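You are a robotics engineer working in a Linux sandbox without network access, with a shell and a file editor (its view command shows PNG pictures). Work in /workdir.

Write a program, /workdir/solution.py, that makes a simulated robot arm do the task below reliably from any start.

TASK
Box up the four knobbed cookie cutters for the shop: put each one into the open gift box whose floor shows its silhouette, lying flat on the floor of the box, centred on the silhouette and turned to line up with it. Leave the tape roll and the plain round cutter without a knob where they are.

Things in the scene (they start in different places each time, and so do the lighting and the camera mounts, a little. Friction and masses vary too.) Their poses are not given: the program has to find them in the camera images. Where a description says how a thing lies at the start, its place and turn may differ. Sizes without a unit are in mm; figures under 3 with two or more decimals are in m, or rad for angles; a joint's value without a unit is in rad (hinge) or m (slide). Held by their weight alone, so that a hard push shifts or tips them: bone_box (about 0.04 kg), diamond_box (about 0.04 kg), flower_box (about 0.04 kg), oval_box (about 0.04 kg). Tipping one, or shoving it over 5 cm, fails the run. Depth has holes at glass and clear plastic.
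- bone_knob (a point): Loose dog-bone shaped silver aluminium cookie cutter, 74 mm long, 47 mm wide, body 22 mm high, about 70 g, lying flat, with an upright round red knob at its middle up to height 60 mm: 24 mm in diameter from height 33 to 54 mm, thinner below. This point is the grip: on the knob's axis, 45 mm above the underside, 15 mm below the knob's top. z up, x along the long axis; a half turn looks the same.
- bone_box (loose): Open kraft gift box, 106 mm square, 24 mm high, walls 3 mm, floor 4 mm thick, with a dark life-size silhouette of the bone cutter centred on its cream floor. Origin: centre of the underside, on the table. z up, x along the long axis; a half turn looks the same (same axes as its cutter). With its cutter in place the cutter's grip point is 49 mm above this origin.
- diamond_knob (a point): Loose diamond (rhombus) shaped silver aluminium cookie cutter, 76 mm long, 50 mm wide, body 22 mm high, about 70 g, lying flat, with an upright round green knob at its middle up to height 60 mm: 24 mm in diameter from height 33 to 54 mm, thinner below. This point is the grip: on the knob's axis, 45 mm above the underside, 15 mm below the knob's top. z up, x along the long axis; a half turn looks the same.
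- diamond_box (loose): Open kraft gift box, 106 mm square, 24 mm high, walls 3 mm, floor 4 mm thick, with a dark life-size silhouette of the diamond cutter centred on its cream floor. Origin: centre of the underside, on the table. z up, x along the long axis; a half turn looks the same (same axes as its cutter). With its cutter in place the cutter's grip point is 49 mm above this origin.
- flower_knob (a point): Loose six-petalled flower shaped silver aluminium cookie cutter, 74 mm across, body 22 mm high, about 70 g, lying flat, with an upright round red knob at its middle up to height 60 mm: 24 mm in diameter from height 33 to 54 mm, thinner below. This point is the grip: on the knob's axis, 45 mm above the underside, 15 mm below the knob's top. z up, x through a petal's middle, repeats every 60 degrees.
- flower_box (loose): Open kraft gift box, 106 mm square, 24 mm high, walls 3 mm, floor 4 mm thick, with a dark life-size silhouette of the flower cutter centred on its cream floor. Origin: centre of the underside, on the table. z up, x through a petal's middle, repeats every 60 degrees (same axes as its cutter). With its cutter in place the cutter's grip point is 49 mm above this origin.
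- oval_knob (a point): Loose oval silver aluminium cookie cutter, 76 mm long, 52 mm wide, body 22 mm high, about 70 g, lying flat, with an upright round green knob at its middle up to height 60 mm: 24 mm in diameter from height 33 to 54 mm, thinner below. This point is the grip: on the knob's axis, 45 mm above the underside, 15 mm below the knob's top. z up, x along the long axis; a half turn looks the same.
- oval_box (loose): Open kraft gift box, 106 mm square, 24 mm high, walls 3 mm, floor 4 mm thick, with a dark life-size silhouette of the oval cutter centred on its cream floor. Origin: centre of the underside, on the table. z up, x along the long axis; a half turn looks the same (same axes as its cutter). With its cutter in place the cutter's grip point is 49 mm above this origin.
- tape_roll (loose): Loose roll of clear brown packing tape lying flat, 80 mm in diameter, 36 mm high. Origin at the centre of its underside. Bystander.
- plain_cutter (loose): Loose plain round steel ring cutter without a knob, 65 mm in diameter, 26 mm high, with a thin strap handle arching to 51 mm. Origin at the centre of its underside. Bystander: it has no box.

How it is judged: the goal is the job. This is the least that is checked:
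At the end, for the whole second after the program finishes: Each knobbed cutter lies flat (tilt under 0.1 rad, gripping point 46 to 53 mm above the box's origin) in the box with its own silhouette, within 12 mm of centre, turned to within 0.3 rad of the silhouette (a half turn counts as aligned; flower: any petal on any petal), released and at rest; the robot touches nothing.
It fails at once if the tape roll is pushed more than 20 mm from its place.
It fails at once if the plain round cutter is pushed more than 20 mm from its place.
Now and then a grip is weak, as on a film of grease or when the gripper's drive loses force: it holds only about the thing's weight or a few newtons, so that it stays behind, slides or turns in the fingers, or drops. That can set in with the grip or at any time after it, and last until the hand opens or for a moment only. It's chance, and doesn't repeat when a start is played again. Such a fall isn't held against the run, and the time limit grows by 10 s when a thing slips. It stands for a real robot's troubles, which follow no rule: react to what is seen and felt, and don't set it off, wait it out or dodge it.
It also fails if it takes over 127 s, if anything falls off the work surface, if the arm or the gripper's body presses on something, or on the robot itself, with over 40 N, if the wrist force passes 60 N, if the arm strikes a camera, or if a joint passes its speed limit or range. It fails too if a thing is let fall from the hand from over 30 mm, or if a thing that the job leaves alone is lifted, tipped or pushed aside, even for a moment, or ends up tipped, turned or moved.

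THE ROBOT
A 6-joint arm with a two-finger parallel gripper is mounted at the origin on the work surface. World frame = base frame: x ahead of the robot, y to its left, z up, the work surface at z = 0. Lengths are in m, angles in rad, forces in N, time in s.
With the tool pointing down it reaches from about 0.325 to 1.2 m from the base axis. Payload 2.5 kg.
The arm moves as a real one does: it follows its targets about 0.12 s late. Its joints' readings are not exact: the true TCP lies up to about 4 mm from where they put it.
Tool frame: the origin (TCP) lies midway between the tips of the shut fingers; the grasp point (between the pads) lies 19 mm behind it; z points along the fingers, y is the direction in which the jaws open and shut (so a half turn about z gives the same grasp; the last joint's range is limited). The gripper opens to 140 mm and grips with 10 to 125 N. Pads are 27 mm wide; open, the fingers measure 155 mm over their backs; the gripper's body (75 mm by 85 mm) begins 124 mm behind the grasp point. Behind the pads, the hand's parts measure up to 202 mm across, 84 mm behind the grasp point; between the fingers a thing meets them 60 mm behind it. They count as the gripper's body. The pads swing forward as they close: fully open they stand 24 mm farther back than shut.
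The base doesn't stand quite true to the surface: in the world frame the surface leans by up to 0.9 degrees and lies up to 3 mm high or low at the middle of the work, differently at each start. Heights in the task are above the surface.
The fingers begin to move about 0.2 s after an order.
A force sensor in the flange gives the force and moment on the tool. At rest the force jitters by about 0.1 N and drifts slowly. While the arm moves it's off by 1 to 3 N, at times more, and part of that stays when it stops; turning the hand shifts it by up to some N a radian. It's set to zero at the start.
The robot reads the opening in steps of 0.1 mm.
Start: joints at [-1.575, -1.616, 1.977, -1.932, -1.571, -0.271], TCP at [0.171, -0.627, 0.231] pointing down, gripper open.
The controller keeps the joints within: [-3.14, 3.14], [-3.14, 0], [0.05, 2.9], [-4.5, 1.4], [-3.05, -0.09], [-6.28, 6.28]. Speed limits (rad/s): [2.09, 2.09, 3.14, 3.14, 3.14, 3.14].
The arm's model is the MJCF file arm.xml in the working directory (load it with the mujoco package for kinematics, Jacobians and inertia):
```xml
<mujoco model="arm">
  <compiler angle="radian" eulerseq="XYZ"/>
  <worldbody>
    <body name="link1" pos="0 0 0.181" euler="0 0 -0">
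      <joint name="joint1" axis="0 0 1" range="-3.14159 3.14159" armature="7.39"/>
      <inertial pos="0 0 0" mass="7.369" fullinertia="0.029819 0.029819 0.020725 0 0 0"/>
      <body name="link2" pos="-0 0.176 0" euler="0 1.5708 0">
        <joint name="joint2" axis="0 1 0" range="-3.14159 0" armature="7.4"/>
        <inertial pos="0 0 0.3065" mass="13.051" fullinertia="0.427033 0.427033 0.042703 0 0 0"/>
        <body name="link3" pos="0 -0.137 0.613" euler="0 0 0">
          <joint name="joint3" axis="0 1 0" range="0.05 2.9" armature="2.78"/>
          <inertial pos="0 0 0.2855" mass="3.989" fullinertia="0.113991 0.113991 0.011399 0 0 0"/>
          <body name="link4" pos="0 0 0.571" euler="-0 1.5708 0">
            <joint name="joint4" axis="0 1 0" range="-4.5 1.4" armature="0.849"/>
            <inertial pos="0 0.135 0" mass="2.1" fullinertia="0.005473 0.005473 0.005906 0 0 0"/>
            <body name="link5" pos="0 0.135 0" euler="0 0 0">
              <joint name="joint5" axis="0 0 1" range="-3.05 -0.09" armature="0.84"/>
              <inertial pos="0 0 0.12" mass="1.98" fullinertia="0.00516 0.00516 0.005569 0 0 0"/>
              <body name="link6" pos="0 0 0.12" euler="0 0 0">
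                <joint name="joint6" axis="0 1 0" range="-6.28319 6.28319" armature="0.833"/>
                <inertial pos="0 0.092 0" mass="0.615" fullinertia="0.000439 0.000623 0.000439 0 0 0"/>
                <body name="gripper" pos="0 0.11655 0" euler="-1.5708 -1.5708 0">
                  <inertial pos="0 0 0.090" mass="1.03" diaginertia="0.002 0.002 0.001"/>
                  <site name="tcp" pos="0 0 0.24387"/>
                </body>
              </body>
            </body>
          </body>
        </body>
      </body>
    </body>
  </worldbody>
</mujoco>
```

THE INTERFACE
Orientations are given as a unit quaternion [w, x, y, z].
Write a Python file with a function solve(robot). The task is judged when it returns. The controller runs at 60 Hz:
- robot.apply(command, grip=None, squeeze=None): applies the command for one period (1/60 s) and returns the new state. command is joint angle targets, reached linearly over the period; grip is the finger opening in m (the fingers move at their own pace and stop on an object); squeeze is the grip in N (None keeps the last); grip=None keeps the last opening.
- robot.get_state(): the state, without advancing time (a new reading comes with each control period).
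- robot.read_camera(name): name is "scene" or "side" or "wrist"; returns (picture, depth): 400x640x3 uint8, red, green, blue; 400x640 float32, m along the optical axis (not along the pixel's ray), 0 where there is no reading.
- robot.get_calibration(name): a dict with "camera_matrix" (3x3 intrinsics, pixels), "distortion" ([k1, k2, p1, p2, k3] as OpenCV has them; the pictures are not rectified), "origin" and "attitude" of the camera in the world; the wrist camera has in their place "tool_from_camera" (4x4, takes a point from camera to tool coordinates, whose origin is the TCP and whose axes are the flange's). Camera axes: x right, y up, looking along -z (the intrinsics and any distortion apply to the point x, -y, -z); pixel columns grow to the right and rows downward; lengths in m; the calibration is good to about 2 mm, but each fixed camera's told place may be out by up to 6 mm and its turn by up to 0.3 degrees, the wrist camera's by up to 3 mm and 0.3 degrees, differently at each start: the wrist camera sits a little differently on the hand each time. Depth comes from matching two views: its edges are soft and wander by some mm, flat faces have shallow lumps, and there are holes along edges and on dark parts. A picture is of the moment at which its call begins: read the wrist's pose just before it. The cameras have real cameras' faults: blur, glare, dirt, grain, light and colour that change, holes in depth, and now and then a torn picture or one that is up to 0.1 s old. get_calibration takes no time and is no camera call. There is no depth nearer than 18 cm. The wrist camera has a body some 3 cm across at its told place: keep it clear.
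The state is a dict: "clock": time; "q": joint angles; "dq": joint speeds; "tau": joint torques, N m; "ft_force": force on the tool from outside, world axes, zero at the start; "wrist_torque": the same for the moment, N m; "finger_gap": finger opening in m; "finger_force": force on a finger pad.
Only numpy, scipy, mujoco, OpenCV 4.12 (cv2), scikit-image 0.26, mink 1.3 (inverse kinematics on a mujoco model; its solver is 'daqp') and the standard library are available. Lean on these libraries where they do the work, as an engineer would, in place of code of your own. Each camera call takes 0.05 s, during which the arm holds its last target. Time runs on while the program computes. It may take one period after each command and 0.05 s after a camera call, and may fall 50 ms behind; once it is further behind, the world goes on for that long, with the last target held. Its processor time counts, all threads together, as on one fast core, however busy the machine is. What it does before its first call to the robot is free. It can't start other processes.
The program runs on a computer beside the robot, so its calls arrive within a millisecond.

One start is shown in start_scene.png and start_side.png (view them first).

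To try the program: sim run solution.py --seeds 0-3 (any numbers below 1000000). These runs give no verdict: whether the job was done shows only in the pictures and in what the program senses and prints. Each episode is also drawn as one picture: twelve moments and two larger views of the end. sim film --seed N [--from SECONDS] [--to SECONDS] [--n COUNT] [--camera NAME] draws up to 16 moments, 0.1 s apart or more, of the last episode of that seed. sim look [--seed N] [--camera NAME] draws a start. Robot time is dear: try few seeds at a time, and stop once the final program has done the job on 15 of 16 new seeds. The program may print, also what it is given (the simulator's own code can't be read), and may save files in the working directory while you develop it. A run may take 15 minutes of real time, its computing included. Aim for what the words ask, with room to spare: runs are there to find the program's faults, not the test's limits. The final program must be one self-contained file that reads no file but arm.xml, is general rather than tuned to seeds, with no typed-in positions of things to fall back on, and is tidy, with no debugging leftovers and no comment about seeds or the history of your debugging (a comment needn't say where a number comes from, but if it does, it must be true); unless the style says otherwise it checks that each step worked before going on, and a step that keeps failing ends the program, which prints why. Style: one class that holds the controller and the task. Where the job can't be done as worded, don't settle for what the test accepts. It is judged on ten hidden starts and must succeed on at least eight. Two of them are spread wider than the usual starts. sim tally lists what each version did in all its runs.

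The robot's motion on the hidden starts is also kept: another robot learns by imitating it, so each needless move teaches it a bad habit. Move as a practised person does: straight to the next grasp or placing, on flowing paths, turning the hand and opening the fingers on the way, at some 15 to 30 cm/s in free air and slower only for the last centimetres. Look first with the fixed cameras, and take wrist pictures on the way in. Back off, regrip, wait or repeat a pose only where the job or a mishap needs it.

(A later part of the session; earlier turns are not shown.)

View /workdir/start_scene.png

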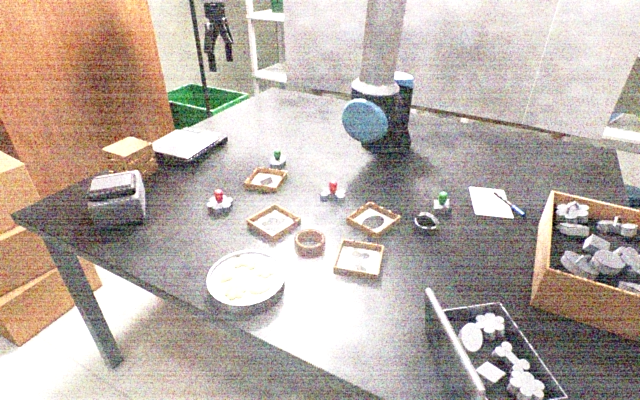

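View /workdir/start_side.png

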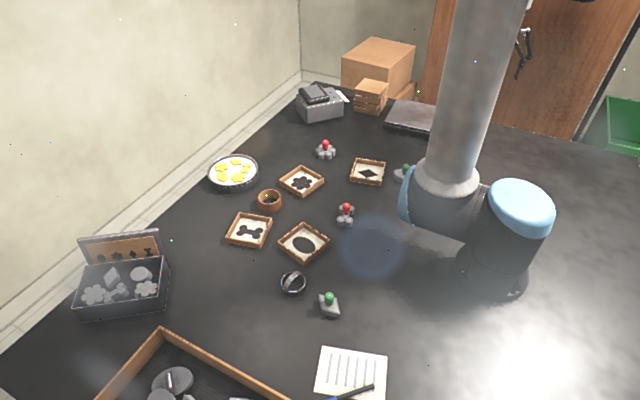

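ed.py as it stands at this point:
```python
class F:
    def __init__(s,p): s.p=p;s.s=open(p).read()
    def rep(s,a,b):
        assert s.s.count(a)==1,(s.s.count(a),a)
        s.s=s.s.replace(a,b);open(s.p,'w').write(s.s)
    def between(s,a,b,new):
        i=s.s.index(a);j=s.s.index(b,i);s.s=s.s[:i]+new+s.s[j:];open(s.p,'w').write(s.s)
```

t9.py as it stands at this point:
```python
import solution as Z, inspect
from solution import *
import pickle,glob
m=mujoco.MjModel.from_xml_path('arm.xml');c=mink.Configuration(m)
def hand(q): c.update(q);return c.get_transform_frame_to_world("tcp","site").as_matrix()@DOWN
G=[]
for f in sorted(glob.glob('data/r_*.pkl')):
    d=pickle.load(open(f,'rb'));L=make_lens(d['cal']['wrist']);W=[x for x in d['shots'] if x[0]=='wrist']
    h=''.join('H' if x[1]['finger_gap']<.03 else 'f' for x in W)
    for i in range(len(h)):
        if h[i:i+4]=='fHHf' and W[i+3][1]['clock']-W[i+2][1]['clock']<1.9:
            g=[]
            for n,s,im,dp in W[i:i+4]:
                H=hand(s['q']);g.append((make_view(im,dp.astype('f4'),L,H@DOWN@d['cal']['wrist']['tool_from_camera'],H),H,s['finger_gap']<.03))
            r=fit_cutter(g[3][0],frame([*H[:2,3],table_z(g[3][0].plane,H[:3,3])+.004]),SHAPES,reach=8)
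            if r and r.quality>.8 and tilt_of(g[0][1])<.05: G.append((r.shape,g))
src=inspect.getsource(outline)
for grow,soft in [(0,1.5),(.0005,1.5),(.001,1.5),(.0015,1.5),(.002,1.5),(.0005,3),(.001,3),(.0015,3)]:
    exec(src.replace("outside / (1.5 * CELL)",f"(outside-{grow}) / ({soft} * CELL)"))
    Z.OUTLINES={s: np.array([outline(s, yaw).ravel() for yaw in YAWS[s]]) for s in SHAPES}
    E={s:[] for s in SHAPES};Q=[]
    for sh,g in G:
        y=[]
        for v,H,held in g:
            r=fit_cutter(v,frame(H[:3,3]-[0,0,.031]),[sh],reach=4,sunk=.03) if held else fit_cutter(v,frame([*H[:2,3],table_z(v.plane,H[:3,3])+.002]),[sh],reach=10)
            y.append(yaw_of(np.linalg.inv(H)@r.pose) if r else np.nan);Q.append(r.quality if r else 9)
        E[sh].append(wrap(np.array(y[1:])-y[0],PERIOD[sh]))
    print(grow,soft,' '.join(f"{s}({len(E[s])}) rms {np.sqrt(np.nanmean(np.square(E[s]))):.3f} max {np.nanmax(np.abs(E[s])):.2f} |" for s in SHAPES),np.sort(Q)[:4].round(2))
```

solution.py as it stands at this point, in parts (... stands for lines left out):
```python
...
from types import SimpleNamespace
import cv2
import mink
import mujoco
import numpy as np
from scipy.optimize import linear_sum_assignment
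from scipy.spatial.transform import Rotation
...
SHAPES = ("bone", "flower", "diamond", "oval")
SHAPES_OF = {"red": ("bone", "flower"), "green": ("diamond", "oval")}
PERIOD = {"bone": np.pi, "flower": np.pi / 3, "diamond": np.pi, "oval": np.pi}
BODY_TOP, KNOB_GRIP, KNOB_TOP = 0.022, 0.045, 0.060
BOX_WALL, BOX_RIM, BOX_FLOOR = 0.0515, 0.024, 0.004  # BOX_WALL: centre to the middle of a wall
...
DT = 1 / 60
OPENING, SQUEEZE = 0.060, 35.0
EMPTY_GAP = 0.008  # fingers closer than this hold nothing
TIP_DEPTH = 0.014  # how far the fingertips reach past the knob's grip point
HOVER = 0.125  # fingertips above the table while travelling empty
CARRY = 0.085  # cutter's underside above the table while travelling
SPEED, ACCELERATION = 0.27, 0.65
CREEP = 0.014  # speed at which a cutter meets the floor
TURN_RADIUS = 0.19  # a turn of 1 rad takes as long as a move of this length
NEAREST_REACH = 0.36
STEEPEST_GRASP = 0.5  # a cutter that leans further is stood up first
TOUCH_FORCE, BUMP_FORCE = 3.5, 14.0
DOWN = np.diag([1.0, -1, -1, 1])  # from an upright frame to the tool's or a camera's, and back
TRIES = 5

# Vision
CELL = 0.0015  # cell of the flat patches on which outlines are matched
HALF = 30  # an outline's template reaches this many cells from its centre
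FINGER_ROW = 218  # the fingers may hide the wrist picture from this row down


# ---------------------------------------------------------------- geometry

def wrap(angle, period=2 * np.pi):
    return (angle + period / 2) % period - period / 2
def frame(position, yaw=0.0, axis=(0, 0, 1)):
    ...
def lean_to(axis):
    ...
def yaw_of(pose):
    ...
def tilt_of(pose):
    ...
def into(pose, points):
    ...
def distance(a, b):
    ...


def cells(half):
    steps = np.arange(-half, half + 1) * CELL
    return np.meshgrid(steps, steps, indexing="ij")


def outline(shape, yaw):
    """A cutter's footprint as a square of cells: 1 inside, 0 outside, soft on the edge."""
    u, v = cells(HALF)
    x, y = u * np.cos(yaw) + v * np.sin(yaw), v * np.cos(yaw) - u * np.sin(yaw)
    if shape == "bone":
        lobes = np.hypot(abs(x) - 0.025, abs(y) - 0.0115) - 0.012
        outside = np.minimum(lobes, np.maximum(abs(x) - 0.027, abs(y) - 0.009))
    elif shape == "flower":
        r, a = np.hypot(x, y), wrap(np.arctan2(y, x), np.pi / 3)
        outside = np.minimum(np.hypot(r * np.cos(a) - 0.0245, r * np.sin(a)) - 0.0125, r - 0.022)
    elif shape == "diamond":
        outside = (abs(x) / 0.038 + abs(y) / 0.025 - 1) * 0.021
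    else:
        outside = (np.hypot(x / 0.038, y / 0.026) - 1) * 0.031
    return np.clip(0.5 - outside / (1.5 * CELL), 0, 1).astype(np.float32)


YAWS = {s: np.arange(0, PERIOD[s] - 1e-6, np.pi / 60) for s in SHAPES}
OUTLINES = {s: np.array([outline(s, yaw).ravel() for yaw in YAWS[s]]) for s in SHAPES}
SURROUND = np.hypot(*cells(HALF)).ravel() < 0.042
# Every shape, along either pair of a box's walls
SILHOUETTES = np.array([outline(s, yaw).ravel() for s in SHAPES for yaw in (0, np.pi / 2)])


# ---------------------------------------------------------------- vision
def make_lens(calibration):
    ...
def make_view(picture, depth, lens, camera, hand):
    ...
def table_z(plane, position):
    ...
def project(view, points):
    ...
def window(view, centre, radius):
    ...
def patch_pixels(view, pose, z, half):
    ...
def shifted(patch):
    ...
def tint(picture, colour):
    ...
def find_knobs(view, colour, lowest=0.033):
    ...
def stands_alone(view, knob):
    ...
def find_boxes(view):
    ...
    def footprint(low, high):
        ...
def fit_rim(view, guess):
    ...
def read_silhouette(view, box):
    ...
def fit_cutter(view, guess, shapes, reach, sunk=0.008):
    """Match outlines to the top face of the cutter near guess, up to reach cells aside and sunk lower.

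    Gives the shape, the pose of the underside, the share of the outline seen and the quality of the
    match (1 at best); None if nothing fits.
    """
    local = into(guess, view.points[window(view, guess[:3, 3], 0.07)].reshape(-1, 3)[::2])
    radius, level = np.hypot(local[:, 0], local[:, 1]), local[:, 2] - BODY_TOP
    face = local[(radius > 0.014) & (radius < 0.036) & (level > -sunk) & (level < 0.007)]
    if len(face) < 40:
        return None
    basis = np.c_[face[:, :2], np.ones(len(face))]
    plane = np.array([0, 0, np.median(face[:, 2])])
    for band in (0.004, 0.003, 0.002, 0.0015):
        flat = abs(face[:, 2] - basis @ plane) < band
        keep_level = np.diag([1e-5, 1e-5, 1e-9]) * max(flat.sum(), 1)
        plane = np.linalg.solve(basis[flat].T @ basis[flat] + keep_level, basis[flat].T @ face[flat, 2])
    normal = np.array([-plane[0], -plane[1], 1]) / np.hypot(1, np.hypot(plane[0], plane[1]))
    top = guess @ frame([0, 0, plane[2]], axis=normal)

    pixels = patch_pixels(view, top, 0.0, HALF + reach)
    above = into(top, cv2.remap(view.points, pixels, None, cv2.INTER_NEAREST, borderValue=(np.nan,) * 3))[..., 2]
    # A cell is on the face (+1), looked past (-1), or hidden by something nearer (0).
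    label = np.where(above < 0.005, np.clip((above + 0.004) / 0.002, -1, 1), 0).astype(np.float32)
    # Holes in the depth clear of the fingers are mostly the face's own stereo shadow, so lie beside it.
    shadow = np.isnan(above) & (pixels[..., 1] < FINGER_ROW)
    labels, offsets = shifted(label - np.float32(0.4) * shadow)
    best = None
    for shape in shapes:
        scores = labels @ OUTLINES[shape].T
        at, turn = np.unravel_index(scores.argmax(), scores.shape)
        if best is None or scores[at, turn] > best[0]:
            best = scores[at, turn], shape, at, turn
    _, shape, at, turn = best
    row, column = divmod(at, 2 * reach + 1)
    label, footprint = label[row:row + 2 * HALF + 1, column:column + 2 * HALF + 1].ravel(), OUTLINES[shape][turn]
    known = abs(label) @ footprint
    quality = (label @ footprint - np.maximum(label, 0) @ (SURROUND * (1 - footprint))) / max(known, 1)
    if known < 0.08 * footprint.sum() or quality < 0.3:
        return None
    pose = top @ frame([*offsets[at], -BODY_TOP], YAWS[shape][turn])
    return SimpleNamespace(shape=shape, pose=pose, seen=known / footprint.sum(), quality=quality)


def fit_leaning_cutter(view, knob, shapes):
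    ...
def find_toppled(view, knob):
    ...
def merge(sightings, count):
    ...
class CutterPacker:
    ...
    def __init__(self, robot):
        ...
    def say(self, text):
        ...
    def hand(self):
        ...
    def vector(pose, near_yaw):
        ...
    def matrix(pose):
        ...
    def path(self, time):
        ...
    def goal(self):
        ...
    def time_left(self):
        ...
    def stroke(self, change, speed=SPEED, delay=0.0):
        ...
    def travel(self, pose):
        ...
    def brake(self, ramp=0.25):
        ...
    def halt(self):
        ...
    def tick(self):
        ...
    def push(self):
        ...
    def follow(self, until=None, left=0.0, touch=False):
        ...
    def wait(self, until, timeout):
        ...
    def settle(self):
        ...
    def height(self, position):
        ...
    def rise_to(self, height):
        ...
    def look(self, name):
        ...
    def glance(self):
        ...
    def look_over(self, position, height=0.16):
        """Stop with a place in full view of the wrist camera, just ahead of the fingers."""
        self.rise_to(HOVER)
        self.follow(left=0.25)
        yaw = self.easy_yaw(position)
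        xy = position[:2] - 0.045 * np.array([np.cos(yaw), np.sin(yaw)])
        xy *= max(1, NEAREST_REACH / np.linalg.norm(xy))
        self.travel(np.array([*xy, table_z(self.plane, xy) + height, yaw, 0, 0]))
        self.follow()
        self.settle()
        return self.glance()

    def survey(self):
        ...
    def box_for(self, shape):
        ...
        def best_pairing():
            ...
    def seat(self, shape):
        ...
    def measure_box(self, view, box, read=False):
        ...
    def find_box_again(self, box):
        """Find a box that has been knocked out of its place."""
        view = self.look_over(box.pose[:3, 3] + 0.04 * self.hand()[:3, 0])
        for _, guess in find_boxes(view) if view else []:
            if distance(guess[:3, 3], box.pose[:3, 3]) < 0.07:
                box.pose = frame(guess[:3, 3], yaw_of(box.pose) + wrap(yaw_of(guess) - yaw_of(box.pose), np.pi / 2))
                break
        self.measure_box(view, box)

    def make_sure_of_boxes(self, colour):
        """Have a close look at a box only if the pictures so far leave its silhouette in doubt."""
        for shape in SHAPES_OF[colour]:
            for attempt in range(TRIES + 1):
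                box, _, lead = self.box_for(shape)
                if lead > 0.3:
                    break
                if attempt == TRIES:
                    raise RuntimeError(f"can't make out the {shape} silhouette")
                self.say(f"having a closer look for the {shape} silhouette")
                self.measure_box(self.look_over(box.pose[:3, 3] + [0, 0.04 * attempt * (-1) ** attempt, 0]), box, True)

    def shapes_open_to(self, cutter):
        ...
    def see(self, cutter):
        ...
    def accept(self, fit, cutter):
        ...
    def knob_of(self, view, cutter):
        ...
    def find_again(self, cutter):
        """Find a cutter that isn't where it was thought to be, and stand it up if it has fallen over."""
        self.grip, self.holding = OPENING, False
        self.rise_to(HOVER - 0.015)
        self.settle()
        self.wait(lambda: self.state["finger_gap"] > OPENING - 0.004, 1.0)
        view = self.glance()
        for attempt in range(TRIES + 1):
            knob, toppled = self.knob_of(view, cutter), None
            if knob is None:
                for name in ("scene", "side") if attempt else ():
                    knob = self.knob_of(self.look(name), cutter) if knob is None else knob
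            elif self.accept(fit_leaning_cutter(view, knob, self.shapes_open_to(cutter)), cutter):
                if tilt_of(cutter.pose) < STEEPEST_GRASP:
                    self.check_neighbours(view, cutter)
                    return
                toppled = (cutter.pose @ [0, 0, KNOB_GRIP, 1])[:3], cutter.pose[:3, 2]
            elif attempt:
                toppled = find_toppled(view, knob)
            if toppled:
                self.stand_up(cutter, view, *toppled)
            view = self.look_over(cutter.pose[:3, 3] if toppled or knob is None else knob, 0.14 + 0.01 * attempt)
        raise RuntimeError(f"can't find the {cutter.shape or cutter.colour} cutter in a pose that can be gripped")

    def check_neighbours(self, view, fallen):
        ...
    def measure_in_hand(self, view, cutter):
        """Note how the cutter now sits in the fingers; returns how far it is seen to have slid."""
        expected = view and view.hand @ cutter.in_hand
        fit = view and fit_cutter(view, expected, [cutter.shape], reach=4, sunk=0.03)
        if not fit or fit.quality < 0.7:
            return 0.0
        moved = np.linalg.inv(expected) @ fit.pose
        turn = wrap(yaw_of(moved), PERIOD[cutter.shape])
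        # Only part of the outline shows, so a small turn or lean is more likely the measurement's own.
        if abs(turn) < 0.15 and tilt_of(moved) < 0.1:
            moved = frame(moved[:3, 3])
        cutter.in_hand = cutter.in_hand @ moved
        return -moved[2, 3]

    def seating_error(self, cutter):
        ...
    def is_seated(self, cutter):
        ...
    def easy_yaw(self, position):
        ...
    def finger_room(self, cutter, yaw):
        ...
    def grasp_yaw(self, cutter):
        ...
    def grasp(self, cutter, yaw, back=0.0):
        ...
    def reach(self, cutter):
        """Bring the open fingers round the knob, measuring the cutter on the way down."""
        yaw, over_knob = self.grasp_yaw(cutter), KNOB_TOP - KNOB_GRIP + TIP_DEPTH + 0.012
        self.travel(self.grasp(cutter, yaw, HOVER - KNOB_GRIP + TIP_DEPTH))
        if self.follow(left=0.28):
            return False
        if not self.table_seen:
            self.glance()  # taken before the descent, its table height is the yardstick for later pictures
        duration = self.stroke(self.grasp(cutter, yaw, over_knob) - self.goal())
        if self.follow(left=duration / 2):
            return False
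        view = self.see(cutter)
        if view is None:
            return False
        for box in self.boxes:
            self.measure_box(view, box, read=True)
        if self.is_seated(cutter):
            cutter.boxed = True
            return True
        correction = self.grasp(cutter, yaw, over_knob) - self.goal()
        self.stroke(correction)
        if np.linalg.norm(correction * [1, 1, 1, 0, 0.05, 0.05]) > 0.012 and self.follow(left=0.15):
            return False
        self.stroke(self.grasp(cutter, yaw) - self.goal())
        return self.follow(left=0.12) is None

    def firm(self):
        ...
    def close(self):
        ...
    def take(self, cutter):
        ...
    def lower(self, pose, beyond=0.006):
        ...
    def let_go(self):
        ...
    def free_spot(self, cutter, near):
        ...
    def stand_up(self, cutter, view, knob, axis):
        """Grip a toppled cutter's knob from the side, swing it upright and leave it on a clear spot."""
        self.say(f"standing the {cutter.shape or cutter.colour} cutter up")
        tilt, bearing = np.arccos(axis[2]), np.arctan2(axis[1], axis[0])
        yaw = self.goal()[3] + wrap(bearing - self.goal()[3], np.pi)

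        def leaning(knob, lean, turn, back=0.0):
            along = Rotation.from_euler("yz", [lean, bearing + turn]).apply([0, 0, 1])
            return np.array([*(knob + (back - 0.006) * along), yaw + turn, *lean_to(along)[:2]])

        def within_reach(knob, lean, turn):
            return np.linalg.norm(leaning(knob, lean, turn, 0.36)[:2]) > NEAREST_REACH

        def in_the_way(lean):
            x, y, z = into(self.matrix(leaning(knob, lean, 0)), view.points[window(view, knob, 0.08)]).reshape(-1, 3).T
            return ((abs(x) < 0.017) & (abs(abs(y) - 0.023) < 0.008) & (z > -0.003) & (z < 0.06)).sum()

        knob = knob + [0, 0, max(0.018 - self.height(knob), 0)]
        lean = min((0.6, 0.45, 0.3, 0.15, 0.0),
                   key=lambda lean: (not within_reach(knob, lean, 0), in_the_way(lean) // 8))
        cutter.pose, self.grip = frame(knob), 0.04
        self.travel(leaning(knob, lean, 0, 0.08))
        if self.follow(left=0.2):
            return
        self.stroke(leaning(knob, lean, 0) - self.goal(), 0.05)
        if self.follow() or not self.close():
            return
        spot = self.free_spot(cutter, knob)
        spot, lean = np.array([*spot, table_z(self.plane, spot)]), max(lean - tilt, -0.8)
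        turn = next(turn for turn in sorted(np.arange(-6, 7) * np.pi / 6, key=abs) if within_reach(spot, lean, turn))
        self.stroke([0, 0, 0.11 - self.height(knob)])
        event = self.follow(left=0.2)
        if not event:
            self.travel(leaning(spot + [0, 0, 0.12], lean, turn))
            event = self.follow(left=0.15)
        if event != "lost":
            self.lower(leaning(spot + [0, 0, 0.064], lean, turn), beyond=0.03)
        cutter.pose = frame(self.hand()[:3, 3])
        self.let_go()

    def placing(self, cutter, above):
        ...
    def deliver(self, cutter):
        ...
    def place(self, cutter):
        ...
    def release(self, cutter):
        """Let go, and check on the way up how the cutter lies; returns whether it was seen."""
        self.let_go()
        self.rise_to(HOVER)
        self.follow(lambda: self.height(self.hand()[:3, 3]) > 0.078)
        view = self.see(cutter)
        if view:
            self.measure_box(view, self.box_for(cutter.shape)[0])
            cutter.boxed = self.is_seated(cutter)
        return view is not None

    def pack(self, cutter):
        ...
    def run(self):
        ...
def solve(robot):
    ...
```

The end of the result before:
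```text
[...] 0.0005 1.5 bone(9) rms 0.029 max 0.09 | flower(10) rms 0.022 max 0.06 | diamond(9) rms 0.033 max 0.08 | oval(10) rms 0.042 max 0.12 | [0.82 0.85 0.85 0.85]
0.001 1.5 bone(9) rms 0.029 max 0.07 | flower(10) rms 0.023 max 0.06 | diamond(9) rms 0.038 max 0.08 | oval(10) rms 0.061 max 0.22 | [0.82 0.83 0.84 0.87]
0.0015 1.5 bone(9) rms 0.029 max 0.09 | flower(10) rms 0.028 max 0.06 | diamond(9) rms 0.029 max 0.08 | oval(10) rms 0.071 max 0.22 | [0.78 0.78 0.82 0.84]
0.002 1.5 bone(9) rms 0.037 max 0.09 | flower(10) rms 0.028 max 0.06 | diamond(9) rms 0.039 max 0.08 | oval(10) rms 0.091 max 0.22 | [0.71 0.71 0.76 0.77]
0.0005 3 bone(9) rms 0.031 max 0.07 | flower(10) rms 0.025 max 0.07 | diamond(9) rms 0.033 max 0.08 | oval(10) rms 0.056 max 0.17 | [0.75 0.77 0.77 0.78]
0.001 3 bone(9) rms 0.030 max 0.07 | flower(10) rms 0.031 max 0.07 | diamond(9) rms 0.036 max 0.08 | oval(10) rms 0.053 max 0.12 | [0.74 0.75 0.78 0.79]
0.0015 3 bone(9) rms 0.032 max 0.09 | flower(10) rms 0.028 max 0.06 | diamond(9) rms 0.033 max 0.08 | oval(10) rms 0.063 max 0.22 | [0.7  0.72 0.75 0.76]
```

```bash
cd /workdir; cp solution.py v1.py; python - <<'E'
from ed import F
s=F('solution.py')
s.between("    best = None\n    for shape in shapes","    row, column = divmod",'''    shape, scores = max(((shape, labels @ OUTLINES[shape].T) for shape in shapes), key=lambda pair: pair[1].max())
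    at, turn = np.unravel_index(scores.argmax(), scores.shape)
''')
s.rep('''    pose = top @ frame([*offsets[at], -BODY_TOP], YAWS[shape][turn])
''','''    # Averaging over the near-best matches resolves the pose more finely than the search's steps.
    weights = np.exp((scores - scores.max()) / TT)
    weights /= weights.sum()
    yaw = YAWS[shape][turn] + weights.sum(axis=0) @ wrap(YAWS[shape] - YAWS[shape][turn], PERIOD[shape])
    pose = top @ frame([*(weights.sum(axis=1) @ offsets), -BODY_TOP], yaw)
''')
t=F('t9.py')
t.rep("for grow,soft in [(0,1.5),(.0005,1.5),(.001,1.5),(.0015,1.5),(.002,1.5),(.0005,3),(.001,3),(.0015,3)]:\n","for grow,soft,Z.TT in [(g,1.5,T) for g in (0,.0005,.001) for T in (2,5,10)]:\n")
t.rep("print(grow,soft,","print(grow,Z.TT,")
E
OMP_NUM_THREADS=1 python t9.py
```

```text
Traceback (most recent call last):
  File "/workdir/t9.py", line 15, in <module>
    r=fit_cutter(g[3][0],frame([*H[:2,3],table_z(g[3][0].plane,H[:3,3])+.004]),SHAPES,reach=8)
  File "/workdir/solution.py", line 331, in fit_cutter
    weights = np.exp((scores - scores.max()) / TT)
                                               ^^
NameError: name 'TT' is not defined. Did you mean: 'DT'?
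```

```bash
cd /workdir; sed -i 's/^G=\[\]/G=[];Z.TT=3/' t9.py; OMP_NUM_THREADS=1 python t9.py
```

```text
0 2 bone(9) rms 0.029 max 0.08 | flower(10) rms 0.019 max 0.05 | diamond(9) rms 0.024 max 0.05 | oval(10) rms 0.064 max 0.14 | [0.81 0.82 0.83 0.86]
0 5 bone(9) rms 0.029 max 0.08 | flower(10) rms 0.016 max 0.03 | diamond(9) rms 0.020 max 0.04 | oval(10) rms 0.065 max 0.13 | [0.81 0.82 0.83 0.86]
0 10 bone(9) rms 0.030 max 0.08 | flower(10) rms 0.016 max 0.03 | diamond(9) rms 0.025 max 0.05 | oval(10) rms 0.064 max 0.13 | [0.81 0.82 0.83 0.86]
0.0005 2 bone(9) rms 0.025 max 0.06 | flower(10) rms 0.018 max 0.05 | diamond(9) rms 0.023 max 0.05 | oval(10) rms 0.047 max 0.16 | [0.82 0.85 0.85 0.85]
0.0005 5 bone(9) rms 0.026 max 0.07 | flower(10) rms 0.015 max 0.03 | diamond(9) rms 0.017 max 0.04 | oval(10) rms 0.050 max 0.16 | [0.82 0.85 0.85 0.85]
0.0005 10 bone(9) rms 0.029 max 0.08 | flower(10) rms 0.015 max 0.03 | diamond(9) rms 0.019 max 0.05 | oval(10) rms 0.050 max 0.15 | [0.82 0.85 0.85 0.85]
0.001 2 bone(9) rms 0.024 max 0.06 | flower(10) rms 0.019 max 0.04 | diamond(9) rms 0.023 max 0.05 | oval(10) rms 0.050 max 0.18 | [0.82 0.83 0.84 0.87]
0.001 5 bone(9) rms 0.025 max 0.07 | flower(10) rms 0.015 max 0.03 | diamond(9) rms 0.016 max 0.04 | oval(10) rms 0.049 max 0.18 | [0.82 0.83 0.84 0.87]
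0.001 10 bone(9) rms 0.028 max 0.08 | flower(10) rms 0.014 max 0.03 | diamond(9) rms 0.017 max 0.04 | oval(10) rms 0.051 max 0.17 | [0.82 0.83 0.84 0.87]
```

```bash
cd /workdir; python - <<'E'
from ed import F
s=F('solution.py')
s.rep("/ TT)","/ 5)")
s.rep("def outline(shape, yaw):","def outline(shape, yaw, margin=0.0):")
s.rep("0.5 - outside / (1.5 * CELL)","0.5 - (outside - margin) / (1.5 * CELL)")
s.rep("OUTLINES = {s: np.array([outline(s, yaw).ravel()","# Soft edges make a cutter look a little larger in depth than it is.\nOUTLINES = {s: np.array([outline(s, yaw, 0.0005).ravel()")
s.rep("abs(turn) < 0.15 and","abs(turn) < 0.18 and")
E
sim run solution.py --seeds 200-207 | grep -v drawn
```

```text
seed 200: ran (28.82 s, 0.39 s of it while the program computed)
  peaks (forces smoothed over 0.04 s; joint_speed as a share of its limit): {'wrist_N': 18.22, 'joint_speed': 0.56}
  printed:
    [  4.1 s] the grip is giving way
    [  5.7 s] the grip is giving way
    [ 10.2 s] the bone cutter is in its box, 1 mm and 0.10 rad off
    [ 15.5 s] the diamond cutter is in its box, 2 mm and 0.03 rad off
    [ 21.9 s] the flower cutter is in its box, 2 mm and 0.01 rad off
    [ 27.1 s] the oval cutter is in its box, 1 mm and 0.02 rad off
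seed 201: ran (27.06 s, 0.42 s of it while the program computed)
  peaks (forces smoothed over 0.04 s; joint_speed as a share of its limit): {'wrist_N': 16.38, 'joint_speed': 0.53}
  printed:
    [  7.9 s] the diamond cutter is in its box, 0 mm and 0.02 rad off
    [ 14.0 s] the bone cutter is in its box, 1 mm and 0.00 rad off
    [ 19.9 s] the flower cutter is in its box, 1 mm and 0.00 rad off
    [ 25.3 s] the oval cutter is in its box, 1 mm and 0.05 rad off
seed 202: ran (26.73 s, 0.47 s of it while the program computed)
  peaks (forces smoothed over 0.04 s; joint_speed as a share of its limit): {'wrist_N': 14.82, 'joint_speed': 0.57}
  printed:
    [  7.1 s] the bone cutter is in its box, 1 mm and 0.01 rad off
    [ 12.8 s] the diamond cutter is in its box, 1 mm and 0.00 rad off
    [ 18.2 s] the oval cutter is in its box, 2 mm and 0.00 rad off
    [ 20.4 s] the grip is giving way
    [ 25.0 s] the flower cutter is in its box, 1 mm and 0.12 rad off
seed 203: ran (25.99 s, 0.41 s of it while the program computed)
  peaks (forces smoothed over 0.04 s; joint_speed as a share of its limit): {'wrist_N': 21.15, 'joint_speed': 0.31}
  printed:
    [  7.2 s] the oval cutter is in its box, 1 mm and 0.03 rad off
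    [ 12.7 s] the flower cutter is in its box, 0 mm and 0.01 rad off
    [ 19.1 s] the bone cutter is in its box, 0 mm and 0.02 rad off
    [ 24.3 s] the diamond cutter is in its box, 1 mm and 0.00 rad off
seed 204: ran (26.2 s, 0.25 s of it while the program computed)
  peaks (forces smoothed over 0.04 s; joint_speed as a share of its limit): {'wrist_N': 12.96, 'joint_speed': 0.32}
  printed:
    [  6.8 s] the bone cutter is in its box, 2 mm and 0.02 rad off
    [ 13.4 s] the diamond cutter is in its box, 2 mm and 0.01 rad off
    [ 19.4 s] the oval cutter is in its box, 1 mm and 0.01 rad off
    [ 24.5 s] the flower cutter is in its box, 1 mm and 0.01 rad off
seed 205: ran (27.38 s, 0.37 s of it while the program computed)
  peaks (forces smoothed over 0.04 s; joint_speed as a share of its limit): {'wrist_N': 13.81, 'joint_speed': 0.48}
  printed:
    [  7.8 s] the diamond cutter is in its box, 1 mm and 0.01 rad off
    [ 13.9 s] the flower cutter is in its box, 1 mm and 0.01 rad off
    [ 19.9 s] the bone cutter is in its box, 1 mm and 0.00 rad off
    [ 25.6 s] the oval cutter is in its box, 1 mm and 0.00 rad off
seed 206: ran (26.21 s, 0.38 s of it while the program computed)
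  peaks (forces smoothed over 0.04 s; joint_speed as a share of its limit): {'wrist_N': 21.31, 'joint_speed': 0.56}
  printed:
    [  6.7 s] the bone cutter is in its box, 2 mm and 0.00 rad off
    [ 12.3 s] the flower cutter is in its box, 1 mm and 0.00 rad off
    [ 18.0 s] the oval cutter is in its box, 1 mm and 0.00 rad off
    [ 24.5 s] the diamond cutter is in its box, 1 mm and 0.00 rad off
seed 207: ran (29.03 s, 0.38 s of it while the program computed)
  peaks (forces smoothed over 0.04 s; joint_speed as a share of its limit): {'wrist_N': 14.12, 'joint_speed': 0.54}
  printed:
    [  8.1 s] the oval cutter is in its box, 1 mm and 0.00 rad off
    [ 13.3 s] the diamond cutter is in its box, 1 mm and 0.01 rad off
    [ 15.4 s] the grip is giving way
    [ 20.9 s] the bone cutter is in its box, 2 mm and 0.14 rad off
    [ 27.3 s] the flower cutter is in its box, 1 mm and 0.00 rad off
8 run
```

```bash
cd /workdir; python - <<'E'
from ed import F
s=F('solution.py')
s.rep("abs(turn) < 0.18 and","abs(turn) < TURN_NOISE[cutter.shape] and")
s.rep("FINGER_ROW = 218","TURN_NOISE = {\"bone\": 0.06, \"flower\": 0.05, \"diamond\": 0.06, \"oval\": 0.15}  # of a fit in the fingers\nFINGER_ROW = 218")
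E
cat > faults.py <<'E'

_fb=find_boxes
def find_boxes(view): return [b for b in _fb(view) if view.on_wrist or b[1][1,3]<0.1]
_sv=CutterPacker.survey;_pl=CutterPacker.place
def survey(self):
    _sv(self);self.say('surveyed');self.boxes[0].evidence*=0
def place(self,c):
    if sum(k.boxed for k in self.cutters) in (1,2): self.box_for(c.shape)[0].pose[:2,3]+=[.03,.02]
    return _pl(self,c)
CutterPacker.survey=survey;CutterPacker.place=place
E
cat solution.py faults.py > dev_f.py; cat solution.py dropper.py > dev_drop.py; sim run dev_f.py --seeds 3-3;  sim run dev_drop.py --seeds 5-5
```

```text
seed 3: ran (26.5 s, 1.02 s of it while the program computed)
  peaks (forces smoothed over 0.04 s; joint_speed as a share of its limit): {'wrist_N': 9.79, 'joint_speed': 0.55}
  printed:
    [  4.7 s] surveyed
    [  4.7 s] having a closer look for the bone silhouette
    [ 11.8 s] the bone cutter is in its box, 2 mm and 0.02 rad off
    [ 16.5 s] the flower box isn't where it was expected, or something is in the way
    [ 18.4 s] the flower box isn't where it was expected, or something is in the way
    [ 20.4 s] the flower box isn't where it was expected, or something is in the way
    [ 22.3 s] the flower box isn't where it was expected, or something is in the way
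    [ 24.2 s] the flower box isn't where it was expected, or something is in the way
    [ 25.1 s] giving up: can't get the flower cutter down into its box
seed 3 drawn, picture: /workdir/pics/film_39_3.png
1 run
seed 5: ran (66.85 s, 0.3 s of it while the program computed)
  peaks (forces smoothed over 0.04 s; joint_speed as a share of its limit): {'wrist_N': 31.77, 'joint_speed': 0.57}
  printed:
    [  5.4 s] lost the flower cutter on the way
    [  9.8 s] the flower cutter is in its box, 1 mm and 0.00 rad off
    [ 14.4 s] lost the oval cutter on the way
    [ 14.8 s] standing the oval cutter up
    [ 20.0 s] standing the oval cutter up
    [ 32.8 s] the oval cutter is in its box, 2 mm and 0.03 rad off
    [ 37.0 s] lost the diamond cutter on the way
    [ 38.3 s] standing the diamond cutter up
    [ 52.3 s] the diamond cutter is in its box, 2 mm and 0.02 rad off
    [ 56.5 s] lost the bone cutter on the way
    [ 57.6 s] standing the bone cutter up
    [ 59.7 s] standing the bone cutter up
    [ 60.9 s] standing the bone cutter up
    [ 63.1 s] standing the bone cutter up
    [ 63.2 s] standing the bone cutter up
    [ 65.5 s] giving up: can't find the bone cutter in a pose that can be gripped
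seed 5 drawn, picture: /workdir/pics/film_40_5.png
1 run
```

```bash
cd /workdir; sim film --seed 5 --from 56 --to 65.5 --n 12 --camera wrist;  cp pics/$(ls -t pics | head -1) b.png
```

View /workdir/b.png

View /workdir/pics/film_40_5.png

```text
picture: /workdir/pics/part_1_5.png
```

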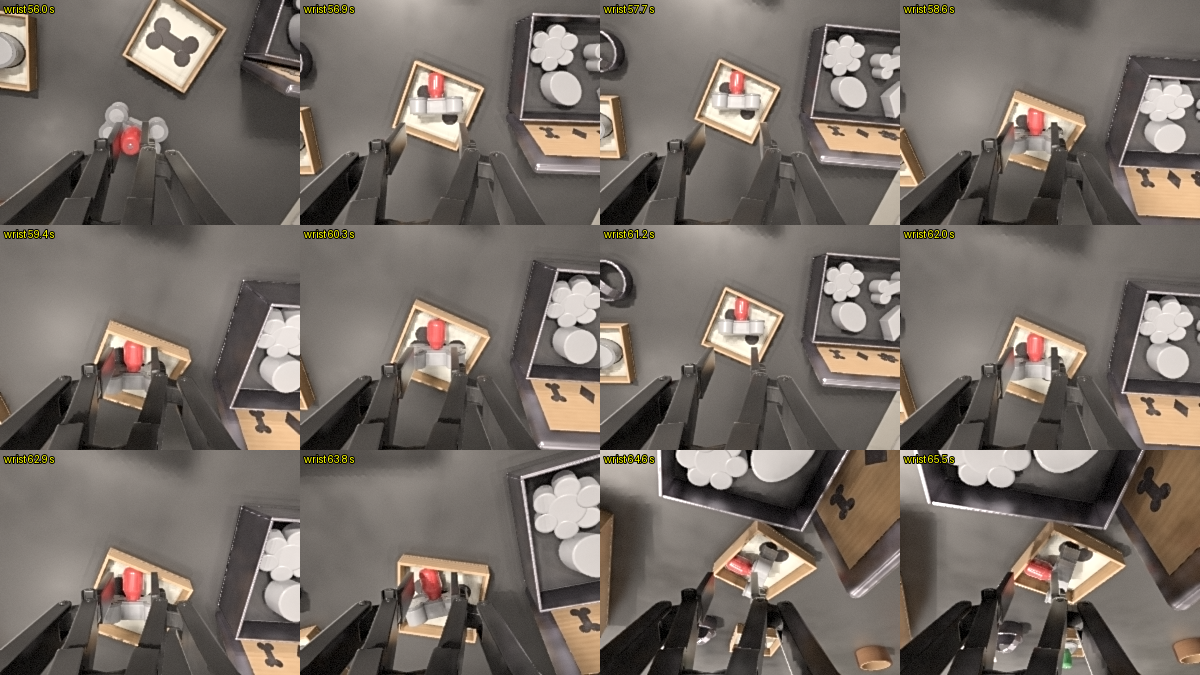

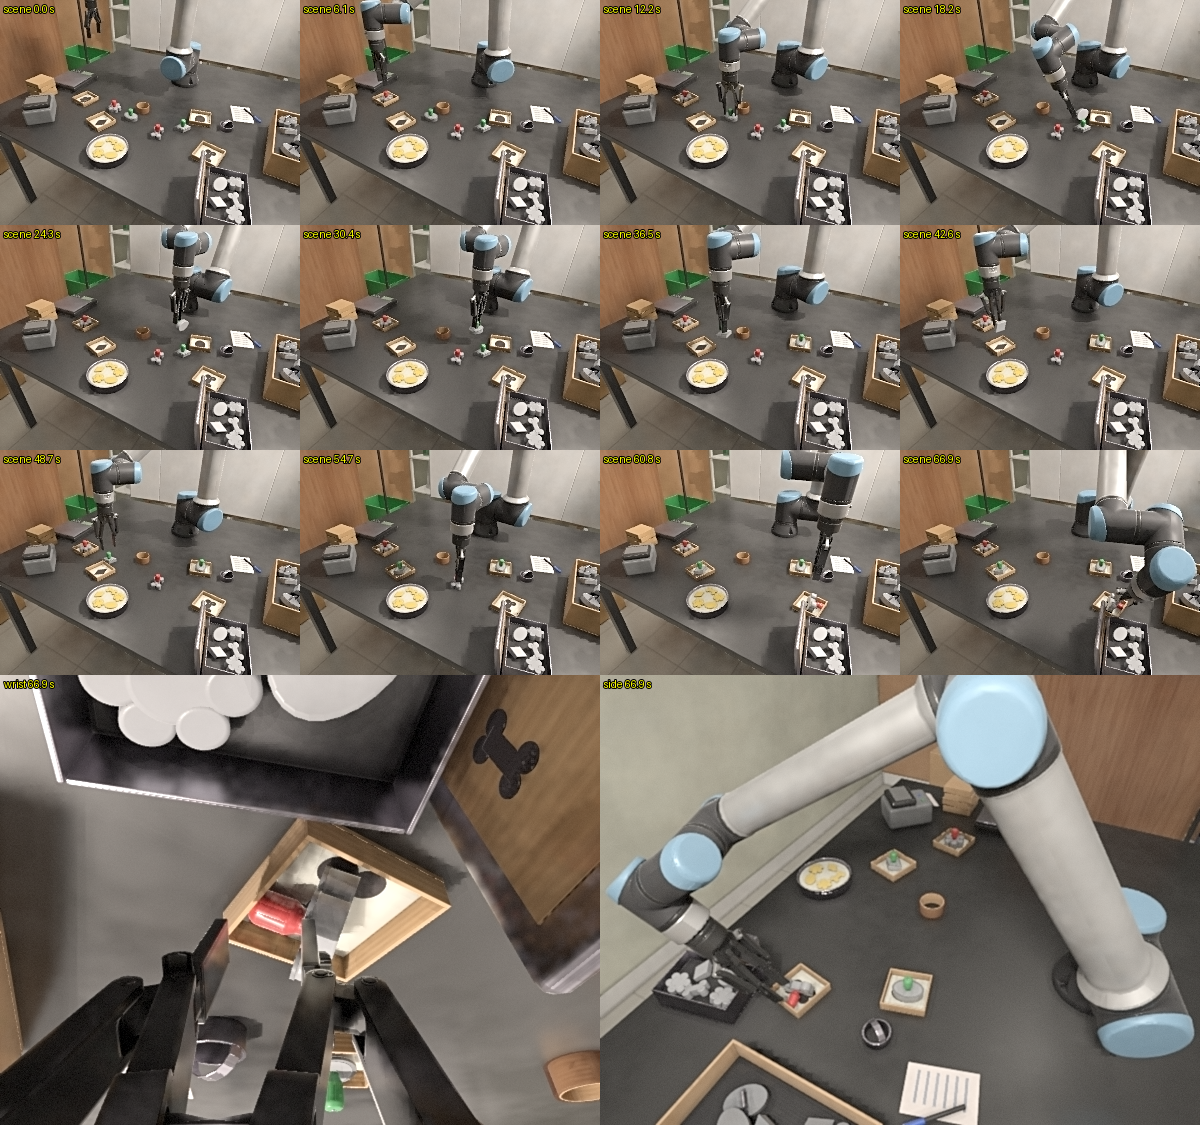

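```bash
cd /workdir; cat > t10.py <<'E'
from solution import *
import pickle
np.set_printoptions(precision=3,suppress=True,linewidth=170)
m=mujoco.MjModel.from_xml_path('arm.xml');c=mink.Configuration(m)
def hand(q): c.update(q);return c.get_transform_frame_to_world("tcp","site").as_matrix()@DOWN
d=pickle.load(open('data/r_18878274.pkl','rb'));L=make_lens(d['cal']['wrist'])
for n,s,im,dp in d['shots']:
  for t,col in ((15.8,'green'),(33.6,'green'),(38.8,'green'),(58.2,'red'),(62.9,'red')):
    if n=='wrist' and abs(s['clock']-t)<.07:
        H=hand(s['q']);v=make_view(im,dp.astype('f4'),L,H@DOWN@d['cal']['wrist']['tool_from_camera'],H)
        k=min((k for _,k in find_knobs(v,col,.012)),key=lambda k:distance(k,H[:3,3]));knob,ax=find_toppled(v,k);b=np.arctan2(ax[1],ax[0]);h=knob[2]-table_z(v.plane,knob);print(t,h,ax)
        P=v.points[window(v,knob,.08)].reshape(-1,3)
        for up in (0.018,0.022):
          for sh in (-.004,0,.004,.008):
            o=[]
            for lean in (.75,.6,.45,.3,.15,0):
                al=Rotation.from_euler('yz',[lean,b]).apply([0,0,1]);p=knob+[sh*np.cos(b),sh*np.sin(b),max(up-h,0)]-.006*al
                x,y,z=into(frame(p,b,al),P).T
                o.append(((abs(x)<.015)&(abs(abs(y)-.022)<.008)&(z>-.001)&(z<.06)).sum())
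            print('  ',up,sh,np.array(o))
E
python t10.py
```

```text
15.8 0.013491156191092398 [ 0.394 -0.841 -0.371]
   0.018 -0.004 [  6   6  15  36 166 352]
   0.018 0 [  0   2   0   0   1 146]
   0.018 0.004 [0 0 0 0 0 0]
   0.018 0.008 [0 0 0 0 0 0]
   0.022 -0.004 [ 16  20  30  64 188 344]
   0.022 0 [  3   0   1   2   7 146]
   0.022 0.004 [0 0 0 0 0 0]
   0.022 0.008 [0 0 0 0 0 0]
33.6 0.017696273360793408 [ 0.851 -0.446 -0.276]
   0.018 -0.004 [198 124  59  42  40 104]
   0.018 0 [223 135  82  69  63  58]
   0.018 0.004 [272 167 101  83  77  75]
   0.018 0.008 [312 238 167 121  92  91]
   0.022 -0.004 [49 40 32 30 27 96]
   0.022 0 [71 64 58 52 49 45]
   0.022 0.004 [106  78  72  65  63  58]
   0.022 0.008 [156 139  99  79  73  72]
38.8 0.0239161701695917 [ 0.884 -0.057 -0.463]
   0.018 -0.004 [ 2  3  7  9  9 54]
   0.018 0 [0 0 0 0 0 0]
   0.018 0.004 [0 0 0 0 0 0]
   0.018 0.008 [0 0 0 0 0 0]
   0.022 -0.004 [ 2  3  7  9  9 54]
   0.022 0 [0 0 0 0 0 0]
   0.022 0.004 [0 0 0 0 0 0]
   0.022 0.008 [0 0 0 0 0 0]
58.2 0.019137685447956673 [ 0.299  0.931 -0.208]
   0.018 -0.004 [157 110  77  37  39 177]
   0.018 0 [242 149 127 130 130 133]
   0.018 0.004 [328 262 212 162 134 128]
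   0.018 0.008 [337 308 294 283 253 233]
   0.022 -0.004 [ 86  67  32  22  44 175]
   0.022 0 [129 100  99 104 102 118]
   0.022 0.004 [217 194 149 115 110 105]
   0.022 0.008 [266 250 245 231 208 188]
62.9 0.018394152399316806 [-0.027  0.929 -0.37 ]
   0.018 -0.004 [112  53  22  23  77 276]
   0.018 0 [183  51  11  11  17  84]
   0.018 0.004 [242 152  47   6   7   8]
   0.018 0.008 [279 204 154 155 167 122]
   0.022 -0.004 [  8   6  13  24  95 272]
   0.022 0 [ 5  2  3  4 15 80]
   0.022 0.004 [87 29  2  1  3  5]
   0.022 0.008 [131 124 118 115 119 102]
```

```bash
cd /workdir; python - <<'E'
from ed import F
s=F('solution.py')
s.rep("box.pose[:3, 3] + 0.04 * self.hand()[:3, 0])","box.pose[:3, 3] - 0.06 * self.hand()[:3, 0])  # clear of the cutter in hand")
s.rep('''        self.rise_to(HOVER)
        self.follow(left=0.25)
        yaw = self.easy_yaw(position)
''','''        self.rise_to(HOVER)
        self.wait(lambda: self.time_left() < 0.25, 2.0)  # unguarded, as this backs away from any contact
        self.forces = self.forces[-1:]
        yaw = self.easy_yaw(position)
''')
s.between("        def in_the_way(lean)","        self.travel(leaning(knob, lean, 0, 0.08))",'''        def cost(option):
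            """Mainly the depth points in the fingers' way; more lean now leaves less to turn later."""
            grip, lean = option
            x, y, z = into(self.matrix(leaning(grip, lean, 0)), nearby).T
            in_the_way = (abs(x) < 0.015) & (abs(y) > 0.014) & (abs(y) < 0.027) & (z > -0.001) & (z < 0.06)
            return not within_reach(grip, lean, 0), in_the_way.sum() - 30 * lean + 1000 * np.linalg.norm(grip - knob)

        nearby = view.points[window(view, knob, 0.08)].reshape(-1, 3)
        grips = [knob + [shift * np.cos(bearing), shift * np.sin(bearing), max(lowest - self.height(knob), 0)]
                 for shift in (-0.004, 0, 0.004) for lowest in (0.018, 0.022)]
        knob, lean = min(((grip, lean) for grip in grips for lean in (0.6, 0.45, 0.3, 0.15)), key=cost)
        cutter.pose, self.grip = frame(knob), 0.036
''')
s.rep('''            if toppled:
                self.stand_up(cutter, view, *toppled)
''','''            if toppled:
                self.stand_up(cutter, view, *toppled)
                self.grip = OPENING
''')
s.rep('''        if self.follow() or not self.close():
            return
''','''        if self.follow() or not self.close():
            return
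''')
s.rep('''                self.stand_up(cutter, view, *toppled)
                self.grip = OPENING
''','''                self.stand_up(cutter, view, *toppled)
''')
s.rep('''        self.travel(self.grasp(cutter, yaw, HOVER''','''        self.grip = OPENING
        self.travel(self.grasp(cutter, yaw, HOVER''')
E
cat solution.py faults.py > dev_f.py; cat solution.py dropper.py > dev_drop.py; sim run dev_f.py --seeds 3-3;  sim run dev_drop.py --seeds 5-5; awk 'length>120' solution.py
```

```text
seed 3: ran (38.89 s, 0.88 s of it while the program computed)
  peaks (forces smoothed over 0.04 s; joint_speed as a share of its limit): {'wrist_N': 19.25, 'joint_speed': 0.56}
  printed:
    [  4.6 s] surveyed
    [  4.6 s] having a closer look for the bone silhouette
    [ 11.7 s] the bone cutter is in its box, 2 mm and 0.01 rad off
    [ 16.5 s] the flower box isn't where it was expected, or something is in the way
    [ 20.2 s] the flower cutter is in its box, 2 mm and 0.00 rad off
    [ 24.4 s] the diamond box isn't where it was expected, or something is in the way
    [ 29.2 s] the diamond cutter is in its box, 1 mm and 0.02 rad off
    [ 31.8 s] the grip is giving way
    [ 37.2 s] the oval cutter is in its box, 2 mm and 0.06 rad off
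seed 3 drawn, picture: /workdir/pics/film_41_3.png
1 run
seed 5: ran (59.98 s, 0.34 s of it while the program computed)
  peaks (forces smoothed over 0.04 s; joint_speed as a share of its limit): {'wrist_N': 30.01, 'joint_speed': 0.56}
  printed:
    [  5.5 s] lost the flower cutter on the way
    [  7.6 s] the grip is giving way
    [ 11.6 s] the flower cutter is in its box, 1 mm and 0.01 rad off
    [ 16.1 s] lost the oval cutter on the way
    [ 16.6 s] standing the oval cutter up
    [ 21.9 s] standing the oval cutter up
    [ 34.4 s] the oval cutter is in its box, 1 mm and 0.01 rad off
    [ 38.6 s] lost the diamond cutter on the way
    [ 39.7 s] standing the diamond cutter up
    [ 43.7 s] standing the diamond cutter up
    [ 47.3 s] standing the diamond cutter up
    [ 51.0 s] standing the diamond cutter up
    [ 54.8 s] standing the diamond cutter up
    [ 58.6 s] giving up: can't find the diamond cutter in a pose that can be gripped
seed 5 drawn, picture: /workdir/pics/film_42_5.png
1 run
```

```bash
cd /workdir; sim film --seed 5 --from 16.5 --to 23 --n 8 --camera wrist; cp pics/$(ls -t pics | head -1) a.png; sim film --seed 5 --from 39.5 --to 47.3 --n 12 --camera wrist; cp pics/$(ls -t pics | head -1) b.png
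```

View /workdir/a.png

View /workdir/b.png

```text
picture: /workdir/pics/part_2_5.png
picture: /workdir/pics/part_3_5.png
```

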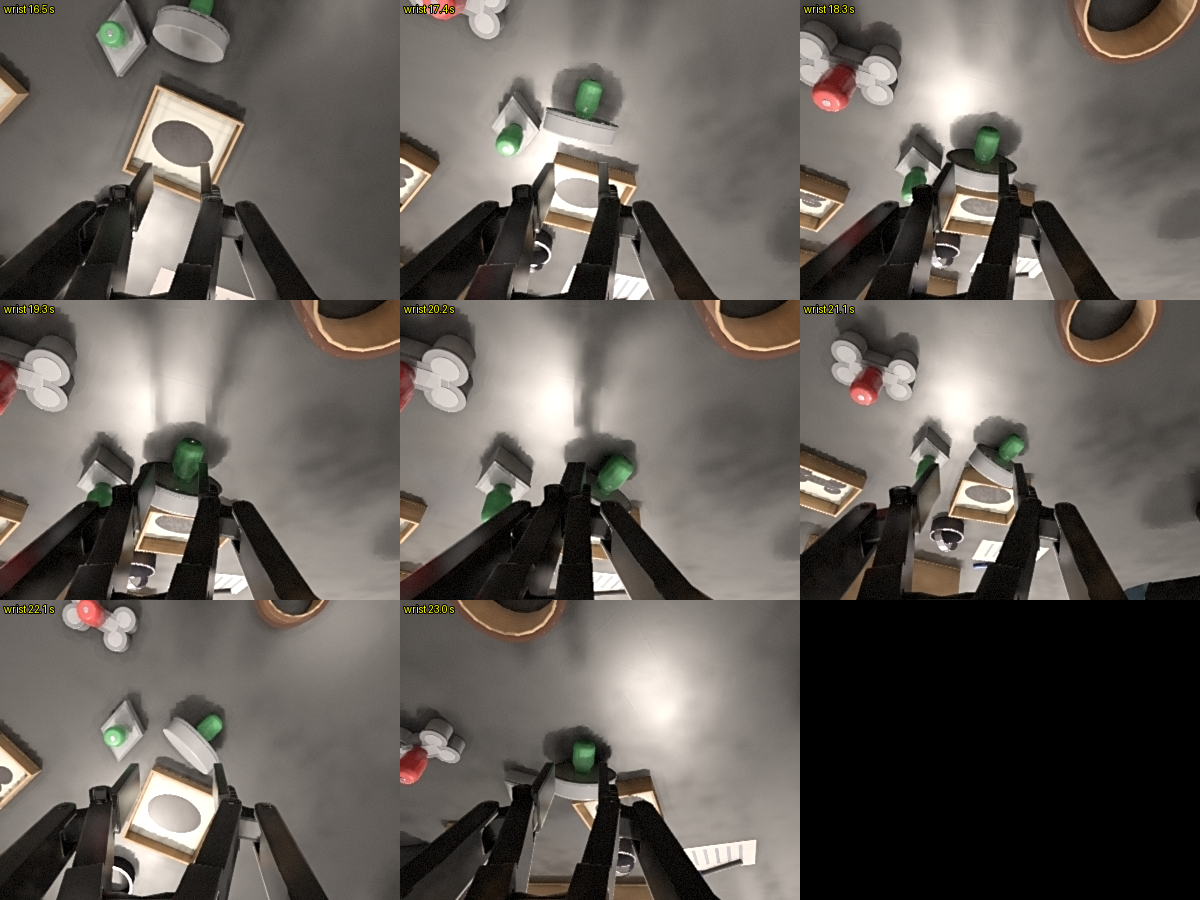

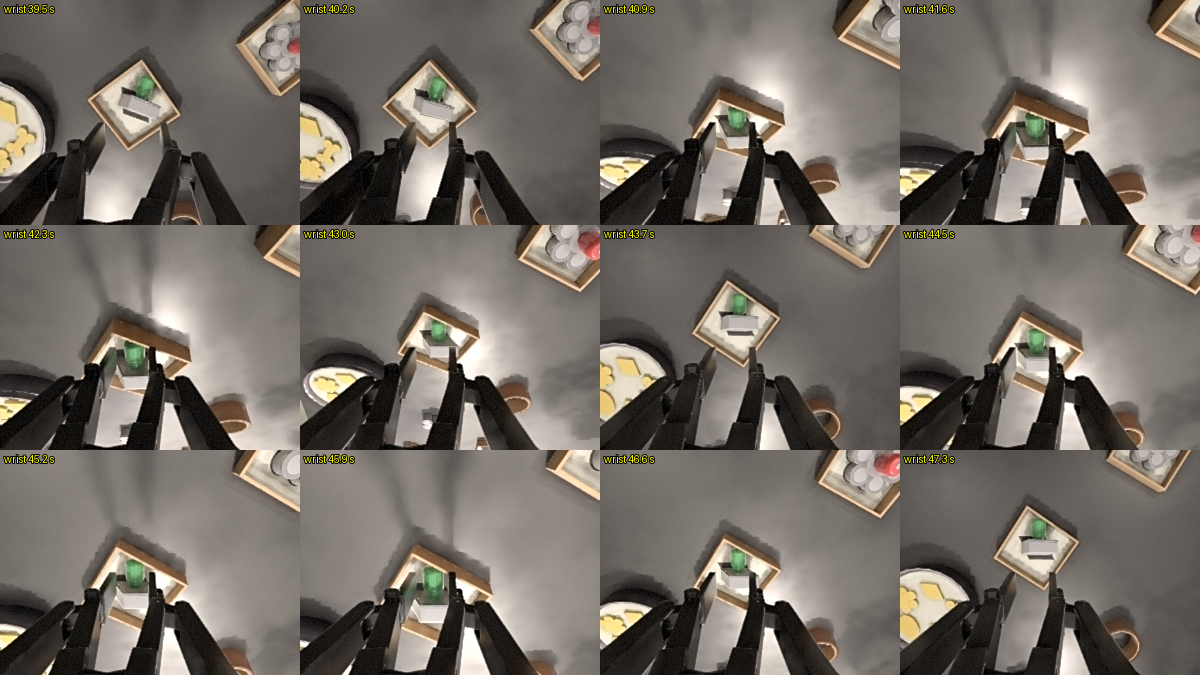

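```bash
cd /workdir; python - <<'E'
from ed import F
s=F('solution.py')
s.between("            elif self.accept(fit_leaning_cutter(","            if toppled:",'''            else:
                fit = fit_leaning_cutter(view, knob, self.shapes_open_to(cutter))
                if fit and tilt_of(fit.pose) < STEEPEST_GRASP and self.accept(fit, cutter):
                    self.check_neighbours(view, cutter)
                    return
                ahead, aside, _ = into(view.hand, knob)
                if 0 < ahead < 0.08 and abs(aside) < 0.06:  # the whole cutter is in the picture
                    toppled = find_toppled(view, knob)
''')
s.rep("- 30 * lean +","- 15 * lean +")
s.rep('''        if self.follow() or not self.close():
            return
''','''        self.follow()
        if np.linalg.norm(self.goal()[:3] - leaning(knob, lean, 0)[:3]) > 0.007 or not self.close():
            return
''')
s.rep("for attempt in range(TRIES + 1):\n            knob, toppled","for attempt in range(TRIES + 2):\n            knob, toppled")
E
cat solution.py dropper.py > dev_drop.py; sim run dev_drop.py --seeds 5-5
```

```text
seed 5: ran (66.33 s, 0.37 s of it while the program computed)
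  peaks (forces smoothed over 0.04 s; joint_speed as a share of its limit): {'wrist_N': 16.1, 'joint_speed': 0.57}
  printed:
    [  5.5 s] lost the flower cutter on the way
    [  9.9 s] the flower cutter is in its box, 1 mm and 0.00 rad off
    [ 14.5 s] lost the oval cutter on the way
    [ 15.9 s] standing the oval cutter up
    [ 28.2 s] the oval cutter is in its box, 1 mm and 0.01 rad off
    [ 32.3 s] lost the diamond cutter on the way
    [ 32.9 s] standing the diamond cutter up
    [ 45.8 s] the diamond cutter is in its box, 2 mm and 0.00 rad off
    [ 50.0 s] lost the bone cutter on the way
    [ 51.2 s] standing the bone cutter up
    [ 64.6 s] the bone cutter is in its box, 1 mm and 0.00 rad off
seed 5 drawn, picture: /workdir/pics/film_43_5.png
1 run
```

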